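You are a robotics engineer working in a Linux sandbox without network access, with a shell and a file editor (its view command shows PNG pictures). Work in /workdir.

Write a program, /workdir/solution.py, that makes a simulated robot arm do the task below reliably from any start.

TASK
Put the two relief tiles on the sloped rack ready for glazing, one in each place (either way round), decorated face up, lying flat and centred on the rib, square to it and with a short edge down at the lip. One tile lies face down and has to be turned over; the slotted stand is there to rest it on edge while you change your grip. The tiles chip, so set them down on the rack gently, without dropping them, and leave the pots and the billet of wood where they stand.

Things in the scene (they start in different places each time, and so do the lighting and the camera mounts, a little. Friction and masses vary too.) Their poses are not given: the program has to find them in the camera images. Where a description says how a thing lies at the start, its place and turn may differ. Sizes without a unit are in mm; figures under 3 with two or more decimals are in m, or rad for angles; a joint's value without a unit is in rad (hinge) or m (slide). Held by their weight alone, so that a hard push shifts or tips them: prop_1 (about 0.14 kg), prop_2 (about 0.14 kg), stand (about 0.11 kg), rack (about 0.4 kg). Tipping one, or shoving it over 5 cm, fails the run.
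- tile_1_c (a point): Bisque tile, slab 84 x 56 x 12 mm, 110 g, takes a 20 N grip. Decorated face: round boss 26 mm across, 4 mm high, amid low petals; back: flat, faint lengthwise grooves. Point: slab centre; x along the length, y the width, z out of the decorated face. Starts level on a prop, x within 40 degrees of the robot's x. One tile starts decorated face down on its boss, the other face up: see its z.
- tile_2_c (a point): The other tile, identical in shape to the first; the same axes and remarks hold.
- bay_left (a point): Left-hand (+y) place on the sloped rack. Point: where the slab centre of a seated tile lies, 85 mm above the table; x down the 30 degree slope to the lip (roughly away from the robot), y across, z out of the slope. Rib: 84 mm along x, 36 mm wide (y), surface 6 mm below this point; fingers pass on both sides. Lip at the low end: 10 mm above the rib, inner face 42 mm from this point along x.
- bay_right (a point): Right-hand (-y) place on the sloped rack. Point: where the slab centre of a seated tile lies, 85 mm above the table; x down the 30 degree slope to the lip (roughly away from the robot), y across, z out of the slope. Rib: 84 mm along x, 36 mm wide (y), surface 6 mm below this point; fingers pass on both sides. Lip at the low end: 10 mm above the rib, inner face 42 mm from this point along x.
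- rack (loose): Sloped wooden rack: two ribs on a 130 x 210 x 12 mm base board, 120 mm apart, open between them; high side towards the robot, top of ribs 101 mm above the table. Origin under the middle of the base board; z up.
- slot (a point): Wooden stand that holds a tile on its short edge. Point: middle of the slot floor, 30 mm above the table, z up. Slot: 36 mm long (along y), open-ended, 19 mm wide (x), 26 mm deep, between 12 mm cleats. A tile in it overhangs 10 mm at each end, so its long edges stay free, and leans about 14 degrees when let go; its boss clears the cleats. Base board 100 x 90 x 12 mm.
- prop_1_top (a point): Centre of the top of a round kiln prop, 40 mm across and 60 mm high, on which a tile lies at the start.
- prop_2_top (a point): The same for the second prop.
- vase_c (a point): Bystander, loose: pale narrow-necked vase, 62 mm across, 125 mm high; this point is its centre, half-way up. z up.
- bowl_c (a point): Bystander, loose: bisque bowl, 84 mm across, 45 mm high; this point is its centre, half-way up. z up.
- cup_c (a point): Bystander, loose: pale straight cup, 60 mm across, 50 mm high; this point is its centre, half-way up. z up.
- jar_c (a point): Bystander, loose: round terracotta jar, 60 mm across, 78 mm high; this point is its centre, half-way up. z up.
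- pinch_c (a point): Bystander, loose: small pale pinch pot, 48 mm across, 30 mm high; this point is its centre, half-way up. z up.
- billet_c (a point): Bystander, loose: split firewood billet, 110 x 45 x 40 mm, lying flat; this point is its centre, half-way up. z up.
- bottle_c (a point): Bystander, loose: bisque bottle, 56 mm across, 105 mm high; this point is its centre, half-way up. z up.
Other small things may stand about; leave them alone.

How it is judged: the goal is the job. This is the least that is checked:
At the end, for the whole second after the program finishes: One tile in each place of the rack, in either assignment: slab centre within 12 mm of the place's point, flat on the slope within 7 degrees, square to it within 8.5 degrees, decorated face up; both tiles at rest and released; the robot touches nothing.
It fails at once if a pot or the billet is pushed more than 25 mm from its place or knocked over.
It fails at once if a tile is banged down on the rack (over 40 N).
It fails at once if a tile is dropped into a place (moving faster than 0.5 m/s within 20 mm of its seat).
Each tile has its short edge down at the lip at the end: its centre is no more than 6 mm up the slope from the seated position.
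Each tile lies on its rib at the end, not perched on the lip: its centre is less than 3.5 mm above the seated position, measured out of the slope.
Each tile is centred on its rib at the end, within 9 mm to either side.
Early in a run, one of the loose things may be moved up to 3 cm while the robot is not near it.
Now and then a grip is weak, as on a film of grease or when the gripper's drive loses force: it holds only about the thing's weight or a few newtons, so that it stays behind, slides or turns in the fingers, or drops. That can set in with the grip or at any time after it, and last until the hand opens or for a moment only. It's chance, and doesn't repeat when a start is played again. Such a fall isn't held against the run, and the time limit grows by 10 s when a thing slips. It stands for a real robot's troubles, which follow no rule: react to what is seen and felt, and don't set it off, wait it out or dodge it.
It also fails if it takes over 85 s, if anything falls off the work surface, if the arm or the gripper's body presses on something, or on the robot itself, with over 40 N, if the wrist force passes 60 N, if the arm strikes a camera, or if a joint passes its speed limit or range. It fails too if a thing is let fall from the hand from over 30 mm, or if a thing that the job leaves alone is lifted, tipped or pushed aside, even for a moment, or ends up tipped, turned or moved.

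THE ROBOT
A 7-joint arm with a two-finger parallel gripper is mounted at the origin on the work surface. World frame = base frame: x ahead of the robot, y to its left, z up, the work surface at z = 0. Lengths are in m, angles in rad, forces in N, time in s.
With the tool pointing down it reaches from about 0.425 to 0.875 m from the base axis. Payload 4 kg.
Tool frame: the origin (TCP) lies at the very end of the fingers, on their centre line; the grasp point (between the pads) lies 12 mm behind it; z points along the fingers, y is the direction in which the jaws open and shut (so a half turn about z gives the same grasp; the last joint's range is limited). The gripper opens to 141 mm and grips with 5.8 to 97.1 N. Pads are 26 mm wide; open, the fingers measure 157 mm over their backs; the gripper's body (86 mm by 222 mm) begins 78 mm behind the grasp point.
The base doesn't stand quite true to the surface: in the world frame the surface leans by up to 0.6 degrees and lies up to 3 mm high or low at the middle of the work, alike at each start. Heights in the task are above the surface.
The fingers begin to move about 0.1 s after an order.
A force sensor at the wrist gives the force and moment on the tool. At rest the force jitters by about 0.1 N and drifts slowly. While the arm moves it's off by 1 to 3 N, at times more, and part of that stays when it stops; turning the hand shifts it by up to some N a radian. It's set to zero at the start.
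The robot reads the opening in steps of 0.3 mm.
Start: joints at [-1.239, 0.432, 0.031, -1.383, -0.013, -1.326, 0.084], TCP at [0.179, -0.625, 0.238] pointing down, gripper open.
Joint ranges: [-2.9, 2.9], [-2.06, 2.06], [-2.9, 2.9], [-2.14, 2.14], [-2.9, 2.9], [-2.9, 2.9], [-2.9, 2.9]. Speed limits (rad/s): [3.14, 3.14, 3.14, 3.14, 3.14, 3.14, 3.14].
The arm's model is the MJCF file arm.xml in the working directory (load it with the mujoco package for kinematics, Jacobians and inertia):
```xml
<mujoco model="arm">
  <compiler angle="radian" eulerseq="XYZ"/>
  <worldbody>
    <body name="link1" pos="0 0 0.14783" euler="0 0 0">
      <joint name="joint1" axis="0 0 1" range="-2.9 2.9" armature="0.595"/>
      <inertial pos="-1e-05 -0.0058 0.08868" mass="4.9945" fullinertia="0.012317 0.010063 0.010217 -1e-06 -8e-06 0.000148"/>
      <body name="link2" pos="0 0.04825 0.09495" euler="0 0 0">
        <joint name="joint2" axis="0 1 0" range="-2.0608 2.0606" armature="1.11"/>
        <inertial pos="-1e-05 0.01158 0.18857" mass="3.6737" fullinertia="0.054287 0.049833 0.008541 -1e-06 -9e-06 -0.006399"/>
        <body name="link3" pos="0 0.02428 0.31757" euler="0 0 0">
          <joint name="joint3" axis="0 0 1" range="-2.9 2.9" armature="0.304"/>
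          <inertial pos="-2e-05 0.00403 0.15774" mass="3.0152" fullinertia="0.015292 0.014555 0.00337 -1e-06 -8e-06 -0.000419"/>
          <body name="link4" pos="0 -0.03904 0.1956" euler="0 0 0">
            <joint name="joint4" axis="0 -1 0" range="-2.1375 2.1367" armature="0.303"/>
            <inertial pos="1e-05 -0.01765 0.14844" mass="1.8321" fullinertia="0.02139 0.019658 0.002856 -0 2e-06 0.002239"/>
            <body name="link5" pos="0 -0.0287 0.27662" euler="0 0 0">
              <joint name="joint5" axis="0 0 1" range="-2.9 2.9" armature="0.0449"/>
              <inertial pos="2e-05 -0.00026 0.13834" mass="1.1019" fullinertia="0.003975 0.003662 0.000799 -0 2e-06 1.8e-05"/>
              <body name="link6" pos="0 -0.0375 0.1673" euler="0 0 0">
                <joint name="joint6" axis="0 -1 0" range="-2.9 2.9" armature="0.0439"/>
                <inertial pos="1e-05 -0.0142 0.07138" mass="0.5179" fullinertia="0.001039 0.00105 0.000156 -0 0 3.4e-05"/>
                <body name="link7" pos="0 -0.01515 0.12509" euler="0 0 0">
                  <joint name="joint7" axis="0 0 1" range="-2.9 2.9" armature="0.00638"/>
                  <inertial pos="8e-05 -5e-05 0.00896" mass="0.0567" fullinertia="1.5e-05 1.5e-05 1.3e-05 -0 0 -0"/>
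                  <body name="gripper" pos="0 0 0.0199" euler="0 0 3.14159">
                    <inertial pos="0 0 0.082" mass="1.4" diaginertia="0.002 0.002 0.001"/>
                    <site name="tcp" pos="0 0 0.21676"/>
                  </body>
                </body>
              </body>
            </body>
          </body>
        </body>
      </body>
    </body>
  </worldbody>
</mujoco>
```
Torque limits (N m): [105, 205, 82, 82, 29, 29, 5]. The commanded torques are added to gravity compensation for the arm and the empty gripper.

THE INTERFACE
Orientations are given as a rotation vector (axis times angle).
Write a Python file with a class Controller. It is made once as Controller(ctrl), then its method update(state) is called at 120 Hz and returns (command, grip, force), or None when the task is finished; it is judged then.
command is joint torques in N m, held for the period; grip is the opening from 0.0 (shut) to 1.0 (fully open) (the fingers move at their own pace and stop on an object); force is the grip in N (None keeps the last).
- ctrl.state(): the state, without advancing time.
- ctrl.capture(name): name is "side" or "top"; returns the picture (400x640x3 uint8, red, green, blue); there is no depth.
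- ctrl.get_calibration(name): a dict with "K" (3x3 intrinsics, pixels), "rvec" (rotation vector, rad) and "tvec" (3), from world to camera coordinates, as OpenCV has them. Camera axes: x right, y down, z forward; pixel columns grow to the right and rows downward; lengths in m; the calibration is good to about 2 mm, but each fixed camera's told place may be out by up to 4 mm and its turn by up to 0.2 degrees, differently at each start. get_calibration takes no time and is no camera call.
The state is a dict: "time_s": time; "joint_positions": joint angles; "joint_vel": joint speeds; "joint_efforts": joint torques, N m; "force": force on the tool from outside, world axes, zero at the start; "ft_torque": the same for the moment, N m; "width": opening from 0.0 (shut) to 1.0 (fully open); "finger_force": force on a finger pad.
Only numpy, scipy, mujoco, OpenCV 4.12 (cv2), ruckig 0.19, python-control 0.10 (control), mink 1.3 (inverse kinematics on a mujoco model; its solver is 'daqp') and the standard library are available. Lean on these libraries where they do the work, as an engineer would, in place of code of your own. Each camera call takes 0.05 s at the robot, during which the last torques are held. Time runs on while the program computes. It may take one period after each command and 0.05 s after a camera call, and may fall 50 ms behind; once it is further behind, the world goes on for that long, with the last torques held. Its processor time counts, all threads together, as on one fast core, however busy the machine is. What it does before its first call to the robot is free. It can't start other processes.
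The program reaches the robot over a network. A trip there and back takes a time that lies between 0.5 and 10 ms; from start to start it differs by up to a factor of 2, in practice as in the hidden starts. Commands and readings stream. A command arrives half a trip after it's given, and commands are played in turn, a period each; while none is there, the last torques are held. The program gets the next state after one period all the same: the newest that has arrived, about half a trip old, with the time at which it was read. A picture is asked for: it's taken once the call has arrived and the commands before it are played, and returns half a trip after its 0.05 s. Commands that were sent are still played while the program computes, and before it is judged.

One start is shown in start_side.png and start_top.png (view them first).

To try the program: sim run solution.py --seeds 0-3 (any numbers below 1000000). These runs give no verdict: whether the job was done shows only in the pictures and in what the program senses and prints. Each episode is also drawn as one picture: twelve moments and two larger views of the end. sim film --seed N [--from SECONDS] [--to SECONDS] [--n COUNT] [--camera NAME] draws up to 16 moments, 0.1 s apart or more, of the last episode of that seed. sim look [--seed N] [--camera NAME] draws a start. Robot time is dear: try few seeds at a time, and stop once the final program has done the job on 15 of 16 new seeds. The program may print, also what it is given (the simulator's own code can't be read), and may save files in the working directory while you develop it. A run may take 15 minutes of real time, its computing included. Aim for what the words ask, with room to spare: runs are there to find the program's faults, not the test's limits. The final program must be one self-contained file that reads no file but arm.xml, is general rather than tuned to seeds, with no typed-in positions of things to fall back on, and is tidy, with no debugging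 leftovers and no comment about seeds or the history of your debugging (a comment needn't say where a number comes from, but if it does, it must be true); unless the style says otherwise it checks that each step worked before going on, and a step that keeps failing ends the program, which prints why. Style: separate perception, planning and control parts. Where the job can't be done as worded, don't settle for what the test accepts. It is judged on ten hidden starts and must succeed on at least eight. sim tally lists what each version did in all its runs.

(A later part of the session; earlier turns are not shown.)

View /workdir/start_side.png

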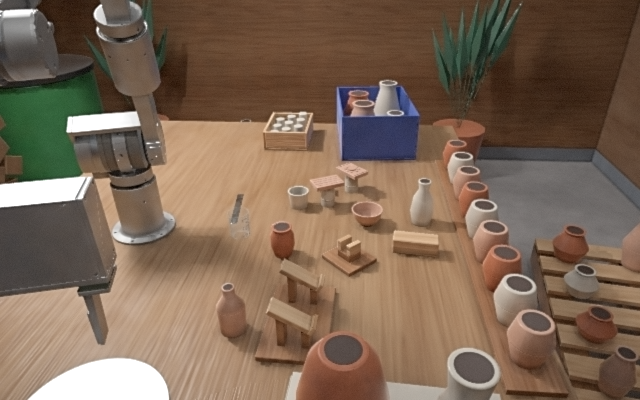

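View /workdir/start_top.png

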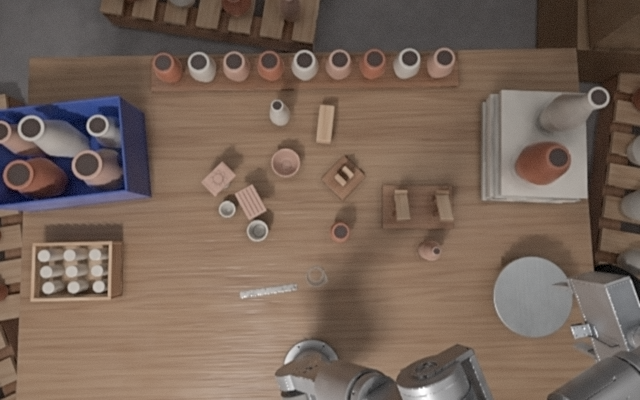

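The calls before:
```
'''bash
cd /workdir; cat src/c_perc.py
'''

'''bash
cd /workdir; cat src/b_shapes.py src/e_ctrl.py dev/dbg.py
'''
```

```text
# ======================================================================================
# Perception
# ======================================================================================

class Camera:
    """A pinhole camera whose pose can be corrected."""

    def __init__(self, calibration):
        self.matrix = np.asarray(calibration["K"])
        self.pose = inverse(shift(*calibration["tvec"]) @ turn(*calibration["rvec"]))

    @property
    def eye(self):
        return self.pose[:3, 3]

    def project(self, points):
        rays = (points - self.eye) @ (self.pose[:3, :3] @ self.matrix.T)
        return rays[..., :2] / rays[..., 2:]


class View:
    """A picture with its colour edges, and the boxes of the robot that block the sight in it."""

    # Colour differences count more than brightness, which shadows and wood grain disturb.
    COLOUR_AXES = np.array([[0.33, 0.33, 0.33], [2.5, -2.5, 0.0], [1.0, 1.0, -2.0]])
    FAINT_EDGE = 0.035

    def __init__(self, camera, picture, robot_boxes):
        self.camera, self.robot_boxes = camera, robot_boxes
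        self.colour = cv2.transform(np.log(picture.astype(np.float32) + 40), self.COLOUR_AXES)
        gx, gy = (cv2.Scharr(self.colour, -1, *order, scale=1 / 32) for order in ((1, 0), (0, 1)))
        xx, yy, xy = (cv2.transform(g, np.ones((1, 3))) for g in (gx * gx, gy * gy, gx * gy))
        self.tensor = cv2.merge([xx - yy, 2 * xy, xx + yy])
        # Edge direction as (cos, sin) of twice its angle, fading to nothing for faint edges.
        self.direction = self.tensor[..., :2] / (self.tensor[..., 2:] + self.FAINT_EDGE ** 2)

    @staticmethod
    def sample(image, pixels):
        return cv2.remap(image, pixels.astype(np.float32), None, cv2.INTER_LINEAR)

    def visible(self, edges, blockers):
        pixels = self.camera.project(edges.points)
        seen = ((pixels > 4) & (pixels < np.array(self.colour.shape[1::-1]) - 5)).all(axis=1)
        seen &= ~hidden(edges.points, self.camera.eye, self.robot_boxes + list(blockers))
        return Edges(edges.points[seen], edges.tangents[seen])

    def outline(self, edges):
        """Pixels of the edge points, their normals, and the normals at twice the angle."""
        pixels = self.camera.project(edges.points)
        along = unit(self.camera.project(edges.points + MM * edges.tangents) - pixels)
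        nx, ny = -along[:, 1], along[:, 0]
        return pixels, np.c_[nx, ny], np.c_[nx * nx - ny * ny, 2 * nx * ny]

    def support(self, edges):
        """How well the picture shows each edge point, from -1 to 1."""
        if not len(edges.points):
            return np.zeros(0)
        pixels, _, doubled = self.outline(edges)
        return (self.sample(self.direction, pixels[None])[0] * doubled).sum(axis=1)

    def tints(self, points, blockers):
        """Hue and saturation at those of the points that are in sight."""
        points = self.visible(Edges(points, points), blockers).points
        if not len(points):
            return np.zeros((0, 2))
        colours = self.sample(self.colour, self.camera.project(points)[None])[0]
        red, green, blue = np.linalg.solve(self.COLOUR_AXES, colours.T)
        return np.c_[np.arctan2(green - blue, red - green), np.hypot(green - blue, red - green)]

    def nearby_edges(self, edges, offsets):
        """Picture edges crossed along each point's normal: their offsets and strengths."""
        pixels, normals, doubled = self.outline(edges)
        where = (pixels[:, None] + offsets[:, None] * normals[:, None]).astype(np.float32)
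        tensor = cv2.remap(self.tensor, where, None, cv2.INTER_CUBIC)
        energy = np.maximum((tensor[..., :2] * doubled[:, None]).sum(axis=2), 0)
        before, here, after = energy[:, :-2], energy[:, 1:-1], energy[:, 2:]
        peak = (here > before) & (here >= after)
        fraction = np.where(peak, (after - before) / (2 * (2 * here - before - after) + 1e-12), 0)
        return (offsets[1:-1] + fraction * (offsets[1] - offsets[0]),
                peak * here / (here + self.FAINT_EDGE ** 2))


def align(sightings, frame, doubt, blur):
    """The small rigid motion of the world that lays model edges onto picture edges.

    sightings: (view, edges) pairs; doubt: expected size of the motion along and about
    the axes of frame; blur: how far off, in pixels, the edges may be at first.
    """
    offsets = np.arange(-2 * blur - 1.5, 2 * blur + 1.6, 0.5)
    rows = []
    for view, edges in sightings:
        if not len(edges.points):
            continue
        pixels, normals, _ = view.outline(edges)
        points, axes = edges.points[:, None], frame[:3, :3].T
        swing = np.cross(axes, points - frame[:3, 3])
        motions = np.concatenate([np.broadcast_to(axes, swing.shape), swing], axis=1)
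        flow = (view.camera.project(points + MM * motions) - pixels[:, None]) / MM
        rows.append(((flow * normals[:, None]).sum(axis=2) * doubt, *view.nearby_edges(edges, offsets)))
    if not rows:
        return np.eye(4)
    jacobian, found, strength = (np.vstack(part) for part in zip(*rows))
    motion = np.zeros(6)
    for spread in np.r_[np.geomspace(blur, 0.5, 8), 0.5, 0.5]:
        belief = strength * np.exp(-0.5 * ((found - (jacobian @ motion)[:, None]) / spread) ** 2)
        belief /= belief.sum(axis=1, keepdims=True) + 0.25
        motion = np.linalg.solve(jacobian.T * belief.sum(axis=1) @ jacobian + np.eye(6),
                                 jacobian.T @ (belief * found).sum(axis=1))
    motion *= doubt
    return frame @ shift(*motion[:3]) @ turn(*motion[3:]) @ inverse(frame)


def doubt(x, y, z, roll, pitch, yaw):
    """How far a pose may be out along (mm) and about (degrees) its own axes."""
    return np.array([x * MM, y * MM, z * MM, roll * DEG, pitch * DEG, yaw * DEG])


ON_TABLE = doubt(5, 5, 1.5, 0.2, 0.2, 4)
SLID = doubt(4, 4, 0.05, 0.05, 0.05, 3)
NUDGED = doubt(0.5, 0.15, 0.05, 0.02, 0.02, 0.3)
IN_SLOT = doubt(0.15, 0.2, 1.5, 0.2, 0.5, 0.1)
ANYHOW = doubt(5, 5, 6, 10, 10, 6)

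# score: mean support of the edges in sight; seen: the share of the edges that is in sight.
Fit = namedtuple("Fit", "pose score seen")


def judge(shape, pose, views, blockers):
    facing = [shape.edges(pose, v.camera.eye) for v in views]
    support = np.concatenate([v.support(v.visible(e, blockers)) for v, e in zip(views, facing)])
    return Fit(pose, support.sum() / (len(support) + 5), len(support) / sum(len(e.points) for e in facing))


def fit(shape, pose, views, blockers=(), spread=ON_TABLE, blurs=(1.5, 0.8)):
    """Refine a rough pose of a shape in all views."""
    for blur in blurs:
        sightings = [(v, v.visible(shape.edges(pose, v.camera.eye), blockers)) for v in views]
        pose = align(sightings, pose, spread, blur) @ pose
    return judge(shape, pose, views, blockers)


def slide(shape, poses, axes, reach, views, blockers):
    """Slide each pose along two axes to where the views support it best; the best of all comes first."""
    steps = np.arange(-reach, reach + MM, 2.5 * MM)
    moves = np.array(list(itertools.product(steps, steps))) @ axes
    found = []
    for pose in poses:
        total, count = np.zeros(len(moves)), 10
        for view in views:
            edges = view.visible(shape.edges(pose, view.camera.eye), blockers)
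            if len(edges.points):
                pixels, _, doubled = (part[::2] for part in view.outline(edges))
                flow = view.camera.project(pose[:3, 3] + moves) - view.camera.project(pose[:3, 3])
                total += view.sample(view.direction, flow[:, None] + pixels).reshape(len(moves), -1) @ doubled.ravel()
                count += len(pixels)
        found.append((total.max() / count, shift(*moves[total.argmax()]) @ pose))
    return [pose for _, pose in sorted(found, key=lambda entry: -entry[0])]


WORK_AREA = ((0.17, 0.83), (-0.52, 0.52))
BENCH_AREA = ((0.20, 0.83), (-0.80, 0.80))


def search(shape, view, height, yaws, area=WORK_AREA, count=5):
    """Rough level poses at which the shape's edges best match a view from above."""
    cell, layer = 3 * MM, 10 * MM
    template = shape.edges(np.eye(4), 50 * UP)
    keep = ~hidden(template.points + 0.6 * MM * UP, 50 * UP, grown(shape.boxes, 0.5 * MM))
    points, tangents = template.points[keep], template.tangents[keep]
    border = int(np.hypot(*points[:, :2].T).max() / cell) + 1
    xs, ys = (np.arange(low - border * cell, high + border * cell, cell) for low, high in area)
    middle = shift(xs.mean(), ys.mean(), height)
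    levels = np.round((points[:, 2] + height) / layer).astype(int)
    maps = {}
    for level in set(levels):
        to_world = np.array([[0, cell, xs[0]], [cell, 0, ys[0]], [0, 0, level * layer], [0, 0, 1]])
        to_picture = view.camera.matrix @ inverse(view.camera.pose)[:3] @ to_world
        maps[level] = cv2.split(cv2.warpPerspective(view.direction, to_picture, (len(ys), len(xs)),
                                                    flags=cv2.INTER_LINEAR | cv2.WARP_INVERSE_MAP))
    rows, columns = len(xs) - 2 * border, len(ys) - 2 * border
    scores = np.zeros((len(yaws), rows, columns), np.float32)
    for score, yaw in zip(scores, yaws):
        spin = turn(z=yaw)
        doubled = view.outline(Edges(apply(middle @ spin, points), apply(spin, tangents)))[2]
        cells = np.round(apply(spin, points)[:, :2] / cell).astype(int) + border
        for (i, j), level, weights in zip(cells.tolist(), levels, doubled.tolist()):
            for channel, weight in zip(maps[level], weights):
                cv2.scaleAdd(channel[i:i + rows, j:j + columns], weight, score, score)
    best = scores.max(axis=0)
    peaks = np.argwhere(best == cv2.dilate(best, np.ones((7, 7))))
    peaks = peaks[np.argsort(-best[tuple(peaks.T)])[:count]]
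    return [shift(xs[i + border], ys[j + border], height) @ turn(z=yaws[scores[:, i, j].argmax()])
            for i, j in peaks]


def best_of(fits):
    return max(fits, key=lambda f: f.score)


def correct_cameras(shots):
    """Move the cameras' poses until the gripper is seen where the joints say it is.

    shots: (views, tool pose) pairs.
    """
    for views in zip(*(views for views, _ in shots)):
        camera = views[0].camera
        for blur in (3, 1):
            sightings = [(view, view.visible(HAND.edges(tool, camera.eye), ()))
                         for view, (_, tool) in zip(views, shots)]
            camera.pose = inverse(align(sightings, camera.pose, doubt(2, 2, 1, 0.1, 0.1, 0.08), blur)) @ camera.pose
        if np.concatenate([view.support(edges) for view, edges in sightings]).mean() < 0.3:
            raise StepFailed("a camera does not see the gripper where it should be")


def shows_grooves(pose, view):
    """Whether the side of a tile that a camera sees is striped lengthwise, as its back is."""
    side = np.sign(pose[:3, 2] @ (view.camera.eye - pose[:3, 3]))
    points = np.array(list(itertools.product(range(-30, 31, 2), range(-18, 19, 2), [6 * side]))) * MM
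    pixels, _, doubled = view.outline(Edges(apply(pose, points), pose[:3, 0]))
    tensor = view.sample(view.tensor, pixels[None])[0]
    return ((tensor[:, :2] * doubled).sum(axis=1) / (tensor[:, 2] + 1e-6)).mean() > 0.22


def with_true_face(pose, view):
    """The same slab, with z out of the decorated face."""
    faces_camera = pose[:3, 2] @ (view.camera.eye - pose[:3, 3]) > 0
    return pose @ turn(x=np.pi) if faces_camera == shows_grooves(pose, view) else pose


TILES = {"tile 1": "prop 1", "tile 2": "prop 2"}
SHAPES = {"rack": RACK, "stand": STAND, **BYSTANDERS, **FURNITURE,
          **dict.fromkeys(TILES, TILE), **dict.fromkeys(TILES.values(), PROP)}
HALF_TURN = np.arange(-90, 90, 5) * DEG
RECOGNISED = 0.25  # The least score of a fit that counts as the thing.
CREDIBLE = 0.45  # The same for the merit of a tile's fit.


class Scene:
    """Where everything is. Views come as (top, side)."""

    def __init__(self, views):
        self.poses, self.scores, self.seen = {}, {}, {}
        self.find_furniture(views)
        for name, yaws in (("rack", np.arange(-45, 46, 3) * DEG), ("stand", HALF_TURN)):
            guesses = search(SHAPES[name], views[0], 0, yaws)
            self.record(name, best_of(fit(SHAPES[name], pose, views, self.boxes()) for pose in guesses))
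        self.find_tiles(views)
        self.find_bystanders(views)
        self.tile_tints = [np.median(np.vstack([self.tints(tile, self.poses[tile], view) for tile in TILES]), axis=0)
                           for view in views]
        feet = np.array([self.poses[name][:3, 3] for name in ("rack", "stand", *TILES.values(), *BYSTANDERS)])
        a, b, c = np.linalg.lstsq(np.c_[feet[:, :2], np.ones(len(feet))], feet[:, 2], rcond=None)[0]
        self.table = shift(z=c) @ turn(b, -a)

    def record(self, name, found, least=RECOGNISED):
        if found.score < least:
            raise StepFailed(f"cannot find {name} in the pictures")
        self.poses[name], self.scores[name], self.seen[name] = found

    def find_furniture(self, views):
        for name, shape in FURNITURE.items():
            yaws, count = ([0.0], 16) if isinstance(shape, RoundShape) else (np.arange(-15, 16, 1.5) * DEG, 3)
            guesses = search(shape, views[0], 0, yaws, BENCH_AREA, count)
            found = best_of(fit(shape, pose, views, blurs=(3, 1)) for pose in guesses)
            if found.score > 2 * RECOGNISED:
                self.poses[name] = found.pose

    def find_tiles(self, views):
        """The two tiles, and the props that they lie on."""
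        guesses = search(TILE, views[0], PROP.height + (TILE_THICKNESS + BOSS_HEIGHT) / 2, HALF_TURN, count=8)
        fits = [fit(TILE, pose, views) for pose in guesses]
        for tile, prop in TILES.items():
            found = best_of(fits)
            fits = [f for f in fits if distance(f.pose, found.pose) > TILE_WIDTH]
            self.record(tile, found._replace(pose=with_true_face(found.pose, views[0])))
            rise = PROP.height + TILE_THICKNESS / 2 + BOSS_HEIGHT * (self.poses[tile][2, 2] < 0)
            self.poses[prop] = shift(*found.pose[:3, 3] - rise * UP)

    def find_bystanders(self, views):
        """The pots look alike, so share the likely spots out among them."""
        blockers, spots, fits = self.boxes(), [], {}
        for row, shape in enumerate(BYSTANDERS.values()):
            yaws, count = ([0.0], 10) if isinstance(shape, RoundShape) else (HALF_TURN, 3)
            for guess in search(shape, views[0], 0, yaws, count=count):
                found = fit(shape, guess, views, blockers, blurs=(1.5,))
                if all(distance(spot, found.pose) > 35 * MM for spot in spots):
                    spots.append(found.pose)
                column = np.argmin([distance(spot, found.pose) for spot in spots])
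                fits[row, column] = best_of([found, fits.get((row, column), found)])
        scores = np.zeros((len(BYSTANDERS), len(spots)))
        for key, found in fits.items():
            scores[key] = found.score
        for name, key in zip(BYSTANDERS, zip(*linear_sum_assignment(scores, maximize=True))):
            self.record(name, fits.get(key, Fit(None, 0, 0)), least=RECOGNISED / 2)

    def boxes(self, without=None):
        return [b for name, pose in self.poses.items() if name != without for b in placed(SHAPES[name].boxes, pose)]

    def tints(self, tile, pose, view):
        return view.tints(apply(pose, TILE_SURFACE), self.boxes(tile) + placed(TILE.boxes, pose))

    def merit(self, tile, found, views):
        """How credible a fit of a tile is, by its edges, its colour and how much of it is in sight."""
        matches = []
        for view, (hue, saturation) in zip(views, self.tile_tints):
            hues, saturations = self.tints(tile, found.pose, view).T
            matches += list(np.exp(-((hues - hue) / 0.17) ** 2) * (saturations > 0.55 * saturation))
        return (found.score + 0.6 * sum(matches) / (len(matches) + 5)) * min(1, 0.6 + found.seen)

    def prop_under(self, tile):
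        return next((prop for prop in TILES.values()
                     if distance(self.poses[prop] @ shift(z=PROP.height), self.poses[tile]) < 30 * MM), None)

    def moving_with(self, name):
        """The prop under a tile, or the tiles on the rack."""
        if name == "rack":
            return [tile for tile in TILES for bay in BAYS
                    if distance(self.poses[name] @ bay, self.poses[tile]) < 15 * MM]
        return [self.prop_under(name)] if name in TILES and self.prop_under(name) else []

    def follow(self, views, without=None):
        """Find again whatever is no longer seen at its place; return the names of what has moved."""
        moved = []
        for name in [name for name in self.scores if name != without]:
            shape, pose, blockers = SHAPES[name], self.poses[name], self.boxes(name)
            stayed = judge(shape, pose, views, blockers)
            in_full_view = stayed.seen > 0.75
            missed = stayed.seen > 0.2 and stayed.score < 0.8 * self.scores[name]
            if abs(pose[2, 2]) < 0.95 or not (in_full_view or missed):
                continue
            guess, = slide(shape, [pose], np.eye(3)[:2], 35 * MM, views, blockers)
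            found = fit(shape, guess, views, blockers, SLID)
            clearer = in_full_view and found.seen > self.seen[name] + 0.15
            lead = 0.0 if clearer else 0.07 if in_full_view else 0.12
            if found.score > max(stayed.score + lead, 0.7 * self.scores[name]):
                for other in self.moving_with(name):
                    self.poses[other] = found.pose @ inverse(pose) @ self.poses[other]
                self.poses[name], self.seen[name] = found.pose, found.seen
                if distance(pose, found.pose) > 3 * MM:
                    moved.append(name)
        return moved

    def refine(self, name, views, spread):
        found = fit(SHAPES[name], self.poses[name], views, self.boxes(name), spread)
        if found.score > RECOGNISED and found.seen > 0.25:
            self.poses[name] = found.pose


def find_held_tile(scene, tile, views, expected, tool):
    """The tile in the jaws, where it can only slide and turn between the pads, and how far its corners have shifted."""
    blockers = scene.boxes(tile)
    free = np.abs(tool[:3, 1] @ expected[:3, :3]) < 0.5
    spread = np.r_[free * 2 * MM, ~free * 3 * DEG]
    firm = fit(TILE, expected, views, blockers, np.r_[free * 0.7 * MM, ~free * 0.25 * DEG], (2, 1.2, 0.8))
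    turned = [expected @ turn(*~free * angle) for angle in HALF_TURN]
    axes = expected[:3, :3].T[free]
    guesses = (slide(TILE, [expected], axes, 7.5 * MM, views, blockers)
               + slide(TILE, turned, axes, 22.5 * MM, views, blockers)[:8])

    def change(found):
        return np.linalg.norm(apply(found.pose, TILE.points) - apply(expected, TILE.points), axis=1).max()

    def credit(found):
        between_pads = (abs(apply(inverse(found.pose) @ tool, -PAD_DEPTH * UP)) < TILE.boxes[0].half + 15 * MM).all()
        return between_pads * scene.merit(tile, found, views) - 0.003 * change(found) / MM

    loose = max((fit(TILE, guess, views, blockers, spread) for guess in [expected] + guesses), key=credit)
    found = loose if credit(loose) > max(credit(firm) + 0.08, CREDIBLE) else firm
    return found, change(found)


def find_tile_in_bay(bay, guess, views, blockers):
    """The tile lying on a bay's rib, unless the views clearly show it some other way."""
    seat = inverse(bay) @ guess
    flat = bay @ shift(*seat[:2, 3]) @ turn(z=np.arctan2(seat[1, 0], seat[0, 0]))
    lying, anyhow = (fit(TILE, flat, views, blockers, spread) for spread in (SLID, ANYHOW))
    return anyhow if anyhow.score > lying.score + 0.1 else lying


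def find_tile_in_slot(scene, tile, views, upright):
    """The tile on its edge in the stand: upright as it was let go, unless it clearly leans."""
    pivot, blockers = shift(x=(TILE_LENGTH - SLOT_DEPTH) / 2), scene.boxes(tile)
    fits = {lean: fit(TILE, upright @ pivot @ turn(y=lean * DEG) @ inverse(pivot), views, blockers, IN_SLOT)
            for lean in (0, 14, -14)}
    return fits[max(fits, key=lambda lean: scene.merit(tile, fits[lean], views) - 0.01 * abs(lean))]


def find_lost_tile(scene, tile, views, guesses):
    """The tile wherever it has come to rest, from views that the arm does not block.

    A tile that has hardly moved keeps its known face; otherwise the face is read from a picture.
    """
    blockers, guesses = scene.boxes(tile), list(guesses)
    for height in np.array([8, 22, 45, 68, 90]) * MM:
        guesses += search(TILE, views[0], height, HALF_TURN)
    for lie, height in ((turn(x=np.pi / 2), TILE_WIDTH / 2), (turn(y=np.pi / 2), TILE_LENGTH / 2),
                        *((turn(*axis * sign * 40 * DEG), 30 * MM) for axis in np.eye(3)[:2] for sign in (1, -1))):
        tipped = BoxShape(placed(TILE.boxes, lie), 5 * MM)
        guesses += [pose @ lie for pose in search(tipped, views[0], height, HALF_TURN)]
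    other, = (scene.poses[name] for name in TILES if name != tile)
    fits = [fit(TILE, pose, views, blockers, ANYHOW, (3, 1.5, 0.8))
            for pose in guesses if distance(pose, other) > 25 * MM]
    found = max(fits, key=lambda f: scene.merit(tile, f, views) * min(f.seen, 0.7))
    nearest_to_face_on = max(views, key=lambda v: abs(found.pose[:3, 2] @ unit(v.camera.eye - found.pose[:3, 3])))
    last = scene.poses[tile]
    if distance(found.pose, last) < 20 * MM and abs(agreement := found.pose[:3, 2] @ last[:3, 2]) > 0.9:
        return found._replace(pose=found.pose @ turn(x=np.pi * (agreement < 0)))
    return found._replace(pose=with_true_face(found.pose, nearest_to_face_on))
```

```text
# ======================================================================================
# Shapes
# ======================================================================================

Box = namedtuple("Box", "pose half")
Edges = namedtuple("Edges", "points tangents")


def box(x, y, z, frame=np.eye(4)):
    """A box from its (low, high) extents in mm along the axes of a frame."""
    extents = np.array([x, y, z], float) * MM
    return Box(frame @ shift(*extents.mean(axis=1)), np.ptp(extents, axis=1) / 2)


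def placed(boxes, pose):
    return [Box(pose @ b.pose, b.half) for b in boxes]


def grown(boxes, margin):
    return [Box(b.pose, b.half + margin) for b in boxes]


def corners(b):
    return apply(b.pose, np.array(list(itertools.product((-1, 1), repeat=3))) * b.half)


def hidden(points, eye, boxes):
    """Which points have one of the boxes between them and the eye."""
    if not boxes:
        return np.zeros(len(points), bool)
    poses = np.array([b.pose for b in boxes])
    half = np.array([b.half for b in boxes])[:, None] - 0.3 * MM
    start = (points - poses[:, None, :3, 3]) @ poses[:, :3, :3]
    ray = (eye - points) @ poses[:, :3, :3] + 1e-12
    middle, reach = -start / ray, half / abs(ray)
    enter, leave = (middle - reach).max(axis=2), (middle + reach).min(axis=2)
    return ((enter < leave) & (leave > 0)).any(axis=0)


class BoxShape:
    """A rigid thing made of boxes, with sample points along their edges."""

    def __init__(self, boxes, spacing):
        self.boxes = boxes
        self.hulls = [corners(b) for b in boxes]
        points, tangents = [], []
        for b, axis, signs in itertools.product(boxes, range(3), [(1, 1), (1, -1), (-1, 1), (-1, -1)]):
            count = int(2 * b.half[axis] / spacing)
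            if count < 2:
                continue
            local = np.empty((count, 3))
            local[:, axis] = (2 * np.arange(count) + 1) / count - 1
            local[:, [axis - 1, axis - 2]] = signs
            points.append(apply(b.pose, local * b.half))
            tangents.append(np.tile(b.pose[:3, axis], (count, 1)))
        self.points, self.tangents = np.vstack(points), np.vstack(tangents)

    def edges(self, pose, eye):
        points = apply(pose, self.points)
        seen = ~hidden(points, eye, placed(self.boxes, pose))
        return Edges(points[seen], self.tangents[seen] @ pose[:3, :3].T)


class RoundShape:
    """An upright pot: its outside as (height, radius) pairs in mm, and the radius of its mouth."""

    def __init__(self, profile, mouth):
        self.profile = np.array(profile) * MM
        self.height, rim = self.profile[-1]
        self.boxes = [box((-max(r0, r1), max(r0, r1)), (-max(r0, r1), max(r0, r1)), (z0, z1))
                      for (z0, r0), (z1, r1) in zip(profile, profile[1:])]
        angles = np.linspace(0, 2 * np.pi, 24, endpoint=False)
        ring = np.c_[np.cos(angles), np.sin(angles), 0 * angles]
        self.hulls = [np.vstack([ring * r + z * UP for z, r in self.profile])]
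        self.rim = Edges(np.vstack([ring * rim, ring * mouth * MM]) + self.height * UP,
                         np.tile(np.cross(UP, ring), (2, 1)))

    def edges(self, pose, eye):
        """The rim, and the outline of the body where the line of sight grazes it."""
        eye = eye - pose[:3, 3]
        z = np.linspace(self.profile[0, 0], self.height, 12)[1:-1]
        r = np.interp(z, *self.profile.T)
        slope = np.gradient(r, z)
        cosine = (r + slope * (eye[2] - z)) / (np.hypot(*eye[:2]) + 1e-9)
        z, r, slope, cosine = (np.tile(v[abs(cosine) < 0.7], 2) for v in (z, r, slope, cosine))
        angles = np.arctan2(eye[1], eye[0]) + np.arccos(cosine) * np.repeat([1, -1], len(z) // 2)
        out = np.c_[np.cos(angles), np.sin(angles), 0 * angles]
        points = np.vstack([self.rim.points, out * r[:, None] + z[:, None] * UP])
        return Edges(points + pose[:3, 3], np.vstack([self.rim.tangents, unit(out * slope[:, None] + UP)]))


TILE_LENGTH, TILE_WIDTH, TILE_THICKNESS, BOSS_HEIGHT = 84 * MM, 56 * MM, 12 * MM, 4 * MM
TILE = BoxShape([box((-42, 42), (-28, 28), (-6, 6))], 4 * MM)
TILE_SURFACE = np.array([p for p in itertools.product(range(-42, 43, 7), range(-28, 29, 7), (-6, 0, 6))
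                         if (np.abs(p) == (42, 28, 6)).sum() == 1]) * MM

PROP = RoundShape([(0, 20), (60, 20)], 20)

SLOT_FLOOR, SLOT_DEPTH = 30 * MM, 26 * MM
STAND = BoxShape([box((-50, 50), (-45, 45), (0, 12)), box((-21.5, 21.5), (-18, 18), (12, 30)),
                  box((-21.5, -9.5), (-18, 18), (30, 56)), box((9.5, 21.5), (-18, 18), (30, 56))], 5 * MM)

BAYS = [shift(0, y, 85 * MM) @ turn(y=30 * DEG) for y in (60 * MM, -60 * MM)]
RACK = BoxShape([box((-65, 65), (-105, 105), (0, 12))]
                + [box((-42, 42), (-18, 18), (-16, -6), bay) for bay in BAYS]
                + [box((42, 50), (-18, 18), (-16, 4), bay) for bay in BAYS], 6 * MM)
RACK.hulls += [corners(box((-35, 35), (y - 12, y + 12), (12, 60))) for y in (60, -60)]  # The ribs' legs.

BYSTANDERS = {
    "bowl": RoundShape([(0, 20), (20, 35), (45, 42)], 38),
    "cup": RoundShape([(0, 26), (50, 30)], 25),
    "jar": RoundShape([(0, 20), (25, 27), (45, 30), (60, 27), (70, 23), (78, 24)], 18),
    "vase": RoundShape([(0, 22), (40, 31), (75, 25), (105, 13), (125, 17)], 11),
    "pinch pot": RoundShape([(0, 14), (30, 24)], 19),
    "bottle": RoundShape([(0, 26), (60, 28), (88, 12), (105, 12)], 8),
    "billet": BoxShape([box((-55, 55), (-22.5, 22.5), (0, 40))], 7 * MM),
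}

# Tall things that stand next to the work area; sizes measured in the cameras' pictures.
FURNITURE = {
    "crate": BoxShape([box((-129, 129), (-181, 181), (0, 156))], 18 * MM),
    "big pot": RoundShape([(96, 38), (156, 58), (200, 53), (246, 27)], 22),
}

# The gripper, in the tool frame.
FULL_OPENING = 141 * MM
PAD_DEPTH = 12 * MM
HAND = BoxShape([box((-26.7, 26.7), (-111.3, 111.3), (-217, -107.5))], 6 * MM)
HAND_FITTINGS = [box((-62, -26), (-16, 16), (-135, -90)), box((-26, 26), (-80, 80), (-107, -88))]

# Rough outlines of the arm's links, each in its own frame.
LINKS = {
    "link1": [box((-75, 75), (-75, 110), (-140, 170))],
    "link2": [box((-55, 55), (-35, 85), (0, 320))],
    "link3": [box((-50, 50), (-50, 50), (0, 140)), box((-60, 60), (-45, 90), (135, 255))],
    "link4": [box((-45, 45), (-50, 0), (-45, 170)), box((-36, 36), (-64, 7), (160, 280))],
    "link5": [box((-34, 34), (-34, 34), (0, 30)), box((-32, 32), (-18, 18), (30, 135)),
              box((-38, 38), (-40, 60), (130, 205))],
    "link6": [box((-34, 34), (-40, 0), (-34, 40)), box((-28, 28), (-43, 13), (35, 144))],
}


def finger_boxes(opening):
    inner = opening / MM / 2
    return [box((-half_width, half_width), (side * inner, side * (inner + thickness)), span) for side in (1, -1)
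            for half_width, thickness, span in ((13, 9.5, (-20, 0)), (14.5, 12, (-50, -20)), (16, 15, (-88, -50)))]


# ======================================================================================
# Control
# ======================================================================================

class Servo:
    """Joint torques that follow a reference.

    The gears have play, and the joint speeds are read at the motors but the angles at the
    links. The stiff loop therefore closes round an estimate of the motor angles, which is
    drawn slowly towards the link angles.
    """

    STIFFNESS = np.array([550, 1800, 320, 560, 65, 65, 12.0])
    DAMPING = np.array([32, 75, 15, 21, 2.3, 2.3, 0.15])
    LINK_PULL = np.array([1.5, 6, 3, 6, 4, 3, 20.0])
    PLAY = 0.004
    # Friction, fitted to logged moves in free air.
    DRY_FRICTION = np.array([2.0, 5.45, 2.0, 1.42, 0.53, 0.645, 0.152])
    LOAD_FRICTION = 0.13
    VISCOUS_FRICTION = np.array([2.0, 2.55, 1.1, 1.08, 0.45, 0.545, 0.48])
    TORQUE_LIMIT = np.array([40, 60, 30, 30, 10, 10, 3.0])
    TILE_WEIGHT = 1.08

    def __init__(self):
        self.model = mujoco.MjModel.from_xml_path("arm.xml")
        self.data = mujoco.MjData(self.model)
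        self.motor, self.speed, self.integral = None, np.zeros(7), np.zeros(7)

    def inverse_dynamics(self, q, speed, acceleration):
        self.data.qpos[:], self.data.qvel[:], self.data.qacc[:] = q, speed, acceleration
        mujoco.mj_inverse(self.model, self.data)
        return self.data.qfrc_inverse.copy()

    def torque(self, state, q, speed, acceleration, carrying):
        link, measured = state["joint_positions"], state["joint_vel"]
        motor = link if self.motor is None else self.motor + (measured + self.speed) * PERIOD / 2
        self.motor = link + np.clip((motor - link) * (1 - self.LINK_PULL * PERIOD), -self.PLAY, self.PLAY)
        self.speed = measured
        error = q - self.motor

        needed, gravity = self.inverse_dynamics(q, speed, acceleration), self.inverse_dynamics(q, 0, 0)
        if carrying:
            mujoco.mj_applyFT(self.model, self.data, self.TILE_WEIGHT * UP, np.zeros(3), self.data.site("tcp").xpos,
                              self.model.body("gripper").id, needed)
        friction = self.DRY_FRICTION + self.LOAD_FRICTION * abs(needed)
        self.integral = np.clip(self.integral + 3 * self.STIFFNESS * error * PERIOD, -friction / 2, friction / 2)
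        torque = (needed - gravity + self.STIFFNESS * error + self.DAMPING * (speed - measured) + self.integral
                  + 0.85 * friction * np.tanh((speed + 20 * error) / 0.01) + self.VISCOUS_FRICTION * speed)
        return np.clip(torque, -self.TORQUE_LIMIT, self.TORQUE_LIMIT)

    def rest(self):
        """No torque: friction holds the arm still, however long the next command takes."""
        self.integral[:] = 0
        return np.zeros(7)


class Robot:
    """Moves, grips and pictures. Each ends with the arm at rest, so that it is safe to compute."""

    JOINT_SPEED = np.array([0.9, 0.9, 1.2, 1.3, 1.6, 1.6, 1.8])
    JOINT_ACCELERATION = np.array([1.5, 2.0, 2.5, 3.0, 4.0, 4.0, 5.0])
    TRAVEL_SPEED, TOOL_ACCELERATION = 0.6, 1.1
    TOUCH_SPEED, TOUCH_FORCE = 0.015, 2.8
    NEAR_SPEED, BUMP_FORCE = 0.12, 6.0
    EMPTY_HANDED_PACE = 1.25
    GRIP_FORCE = 19.0

    def __init__(self, ctrl, arm):
        self.ctrl, self.arm, self.servo = ctrl, arm, Servo()
        self.cameras = {name: Camera(ctrl.get_calibration(name)) for name in ("top", "side")}
        self.forces, self.squeezes = deque(maxlen=5), deque(maxlen=5)
        self.sense(ctrl.state())
        self.q = np.array(self.state["joint_positions"])
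        self.jaws = FULL_OPENING
        self.carrying = False

    def sense(self, state):
        self.state = state
        self.forces.append(state["force"])
        self.squeezes.append(state["finger_force"])

    @property
    def force(self):
        return np.mean(self.forces, axis=0)

    @property
    def holding(self):
        """Whether something keeps the jaws from closing."""
        return self.opening > self.jaws + 4 * MM

    @property
    def holding_firmly(self):
        return self.holding and np.mean(self.squeezes) > self.GRIP_FORCE / 2

    @property
    def opening(self):
        return self.state["width"] * FULL_OPENING

    @property
    def tool(self):
        return self.arm.tool_pose(self.state["joint_positions"])

    def command(self, torque):
        return torque, self.jaws / FULL_OPENING, self.GRIP_FORCE

    def track(self, speed=0.0, acceleration=0.0):
        return self.command(self.servo.torque(self.state, self.q, speed, acceleration, self.carrying))

    def hold(self, duration):
        for _ in range(round(duration / PERIOD)):
            yield self.track()
        yield self.command(self.servo.rest())

    def follow(self, path, tool_speed, until, settle, pace=1.0):
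        """Move through joint waypoints; brake and return True as soon as until() holds."""
        knots, samples = np.linspace(0, 1, len(path)), np.linspace(0, 1, 30)
        joints = CubicSpline(knots, path)
        tool = CubicSpline(knots, [self.arm.tool_pose(q)[:3, 3] for q in path])

        def demand(order, joint_limit, tool_limit):
            return max((abs(joints(samples, order)) / joint_limit).max(),
                       np.linalg.norm(tool(samples, order), axis=1).max() / tool_limit, 1e-4)

        timing, goal, now = ruckig.Ruckig(1, PERIOD), ruckig.InputParameter(1), ruckig.OutputParameter(1)
        acceleration = pace ** 2 / demand(1, self.JOINT_ACCELERATION, self.TOOL_ACCELERATION)
        goal.current_position, goal.target_position = [0.0], [1.0]
        goal.max_velocity = [pace * min(1 / demand(1, self.JOINT_SPEED, tool_speed),
                                        demand(2, self.JOINT_ACCELERATION, self.TOOL_ACCELERATION) ** -0.5)]
        goal.max_acceleration, goal.max_jerk = [acceleration], [acceleration / 0.2]
        stopped, moving = False, True
        while moving:
            if not stopped and until():
                stopped = True
                goal.control_interface = ruckig.ControlInterface.Velocity
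                goal.max_jerk = [acceleration / 0.03]
            moving = timing.update(goal, now) == ruckig.Result.Working
            now.pass_to_input(goal)
            (s,), (rate,), (gain,) = now.new_position, now.new_velocity, now.new_acceleration
            self.q = joints(s)
            yield self.track(joints(s, 1) * rate, joints(s, 1) * gain + joints(s, 2) * rate ** 2)
        yield from self.hold(settle)
        return stopped

    def travel(self, path):
        """A long move through free air, which ends early if the tile is lost."""
        pace = 1.0 if self.carrying else self.EMPTY_HANDED_PACE
        yield from self.follow(path, self.TRAVEL_SPEED, lambda: self.carrying and not self.holding, 0.35, pace)

    def move_straight(self, goal, speed=NEAR_SPEED, until=lambda: False, settle=0.1):
        path = self.arm.line(self.q, goal)
        if path is None:
            raise StepFailed("a straight move is out of reach")
        return (yield from self.follow(path, speed, until, settle))

    def feel_towards(self, goal, speed=NEAR_SPEED, force=BUMP_FORCE, settle=0.15):
        """Move the tool in a line; stop and return True if it meets a force that lasts."""
        heading, before = unit((goal - self.arm.tool_pose(self.q))[:3, 3]), self.force

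        def resistance():
            return (before - self.force) @ heading

        for _ in range(4):
            if not (yield from self.move_straight(goal, speed, lambda: resistance() > force, settle)):
                return False
            if resistance() > force / 2:
                break
        self.q = np.array(self.state["joint_positions"])
        return True

    def touch(self, goal, pace=1):
        return (yield from self.feel_towards(goal, pace * self.TOUCH_SPEED, self.TOUCH_FORCE))

    def move_jaws(self, opening, speed):
        while abs(self.jaws - opening) > 1e-6:
            self.jaws += np.clip(opening - self.jaws, -speed * PERIOD, speed * PERIOD)
            yield self.track()

    def close(self, width):
        """Close gently on something of this width, then squeeze."""
        yield from self.move_jaws(width - 10 * MM, 0.06)
        yield from self.hold(0.3)

    def open(self, opening):
        self.carrying = False
        yield from self.move_jaws(opening, 0.1)
        yield from self.hold(0.25)

    def look(self):
        """The (top, side) views."""
        boxes = self.arm.boxes(self.state["joint_positions"], self.opening)
        pictures = [self.ctrl.capture(name) for name in self.cameras]
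        return [View(camera, picture, boxes) for camera, picture in zip(self.cameras.values(), pictures)]




# ---- development instrumentation (not part of the solution)
import pickle, traceback
np.set_printoptions(precision=1,suppress=True,linewidth=200)
LOG=[];PICS=[];J=[None]
def _t(): return '%.1f'%J[0].robot.state['time_s']
def _d(T): return f"{T[:3,3]/MM} {rotation_vector(T)/DEG}"
_look=Robot.look
def look(self):
    class C:
        def capture(_,n):
            p=c.capture(n);d[n]=[p];return p
    c=self.ctrl;d=dict(state=self.state,poses=dict(J[0].scene.poses) if J[0].scene else None);self.ctrl=C();v=_look(self);self.ctrl=c
    for n in self.cameras: d[n+'_cal']=c.get_calibration(n)
    PICS.append(d);return v
Robot.look=look
_h=find_held_tile
def find_held_tile(sc,t,v,e,T):
    f,s=_h(sc,t,v,e,T);PICS[-1]['held']=(t,f.pose);print(_t(),' held',_d(inverse(e)@f.pose),'%.2f %.2f'%f[1:],'%.1f'%(s/MM));return f,s
_p=find_tile_in_slot
def find_tile_in_slot(sc,t,v,e):
    f=_p(sc,t,v,e);print(_t(),' inslot',_d(inverse(e)@f.pose),'%.2f %.2f'%f[1:]);return f
_b=find_tile_in_bay
def find_tile_in_bay(e,*a):
    f=_b(e,*a);print(_t(),' inbay',_d(inverse(e)@f.pose),'%.2f %.2f'%f[1:]);return f
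_l=find_lost_tile
def find_lost_tile(*a):
    f=_l(*a);print(_t(),' LOST',f.pose[:3,3]/MM,f.pose[:3,2]*10,'%.2f %.2f'%f[1:]);return f
_f=Scene.follow
def follow(s,*a,**k):
    o=dict(s.poses);m=_f(s,*a,**k)
    for n in m: print(_t(),' MOVED',n,(s.poses[n]-o[n])[:3,3]/MM)
    return m
Scene.follow=follow
_n=Job.next_transfer
def nt(s):
    t,x=_n(s);print(_t(),'plan',t,tuple(x.place),[round(tilt(s.arm.tool_pose(v.path[0]))/DEG) for v in(x.pick,x.put)],'%.1f %.1f'%(x.pick.cost,x.put.cost));return t,x
Job.next_transfer=nt
def wrap(name):
    o=getattr(Job,name)
    def g(s,place):
        seat=place_pose(s.scene,place);grip=s.grip;i=len(LOG);r=yield from o(s,place)
        F=np.array([l[15:18] for l in LOG[i:]]);F=np.linalg.norm(cv2.blur(F-F[0],(1,5)),axis=1)
        print(_t(),' ',name,_d(inverse(seat)@s.robot.tool@inverse(grip)),'Fmax %.1f end %.1f'%(F.max(),F[-1]));return r
    setattr(Job,name,g)
wrap('lower_straight');wrap('lower_into_bay')
_C=Controller
class Controller(_C):
    def update(s,st):
        J[0]=j=s.job
        try: r=_C.update(s,st)
        except Exception: traceback.print_exc(file=__import__('sys').stdout);r=None
        LOG.append(np.r_[st['time_s'],j.robot.q,st['joint_positions'],st['force'],st['width']*141,st['finger_force'],j.robot.jaws*1e3,j.robot.carrying])
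        if r is None or (st['time_s']>83.5 and not hasattr(s,'dumped')):
            s.dumped=1
            sc=j.scene
            if sc:
                for t in TILES:
                    T=min((inverse(place_pose(sc,b))@sc.poses[t] for b in places_on("rack")),key=lambda T:np.linalg.norm(T[:3,3]))
                    print('FINAL',t,_d(T@turn(z=np.pi*(T[0,0]<0))),'%.2f'%sc.scores[t])
                p0=next(p['poses'] for p in PICS if p['poses'])
                print('shifted',{n:round(float(distance(p0[n],sc.poses[n])/MM),1) for n in p0 if n not in TILES and distance(p0[n],sc.poses[n])>MM},'minscore %.2f'%min(sc.scores.values()),'table',_d(sc.table))
            L=np.array(LOG);w=(L[:,21]>0)&(L[:,19]<12)
            if w.any(): print('WEAK',L[w,0][[0,-1]],w.sum())
            i=int(abs(PICS[0]['top_cal']['tvec'][0])*1e8);print('ID',i)
            pickle.dump((L,PICS,[c.pose for c in j.robot.cameras.values()]),open(f'/workdir/data/h{i}.pkl','wb'))
        return r
```

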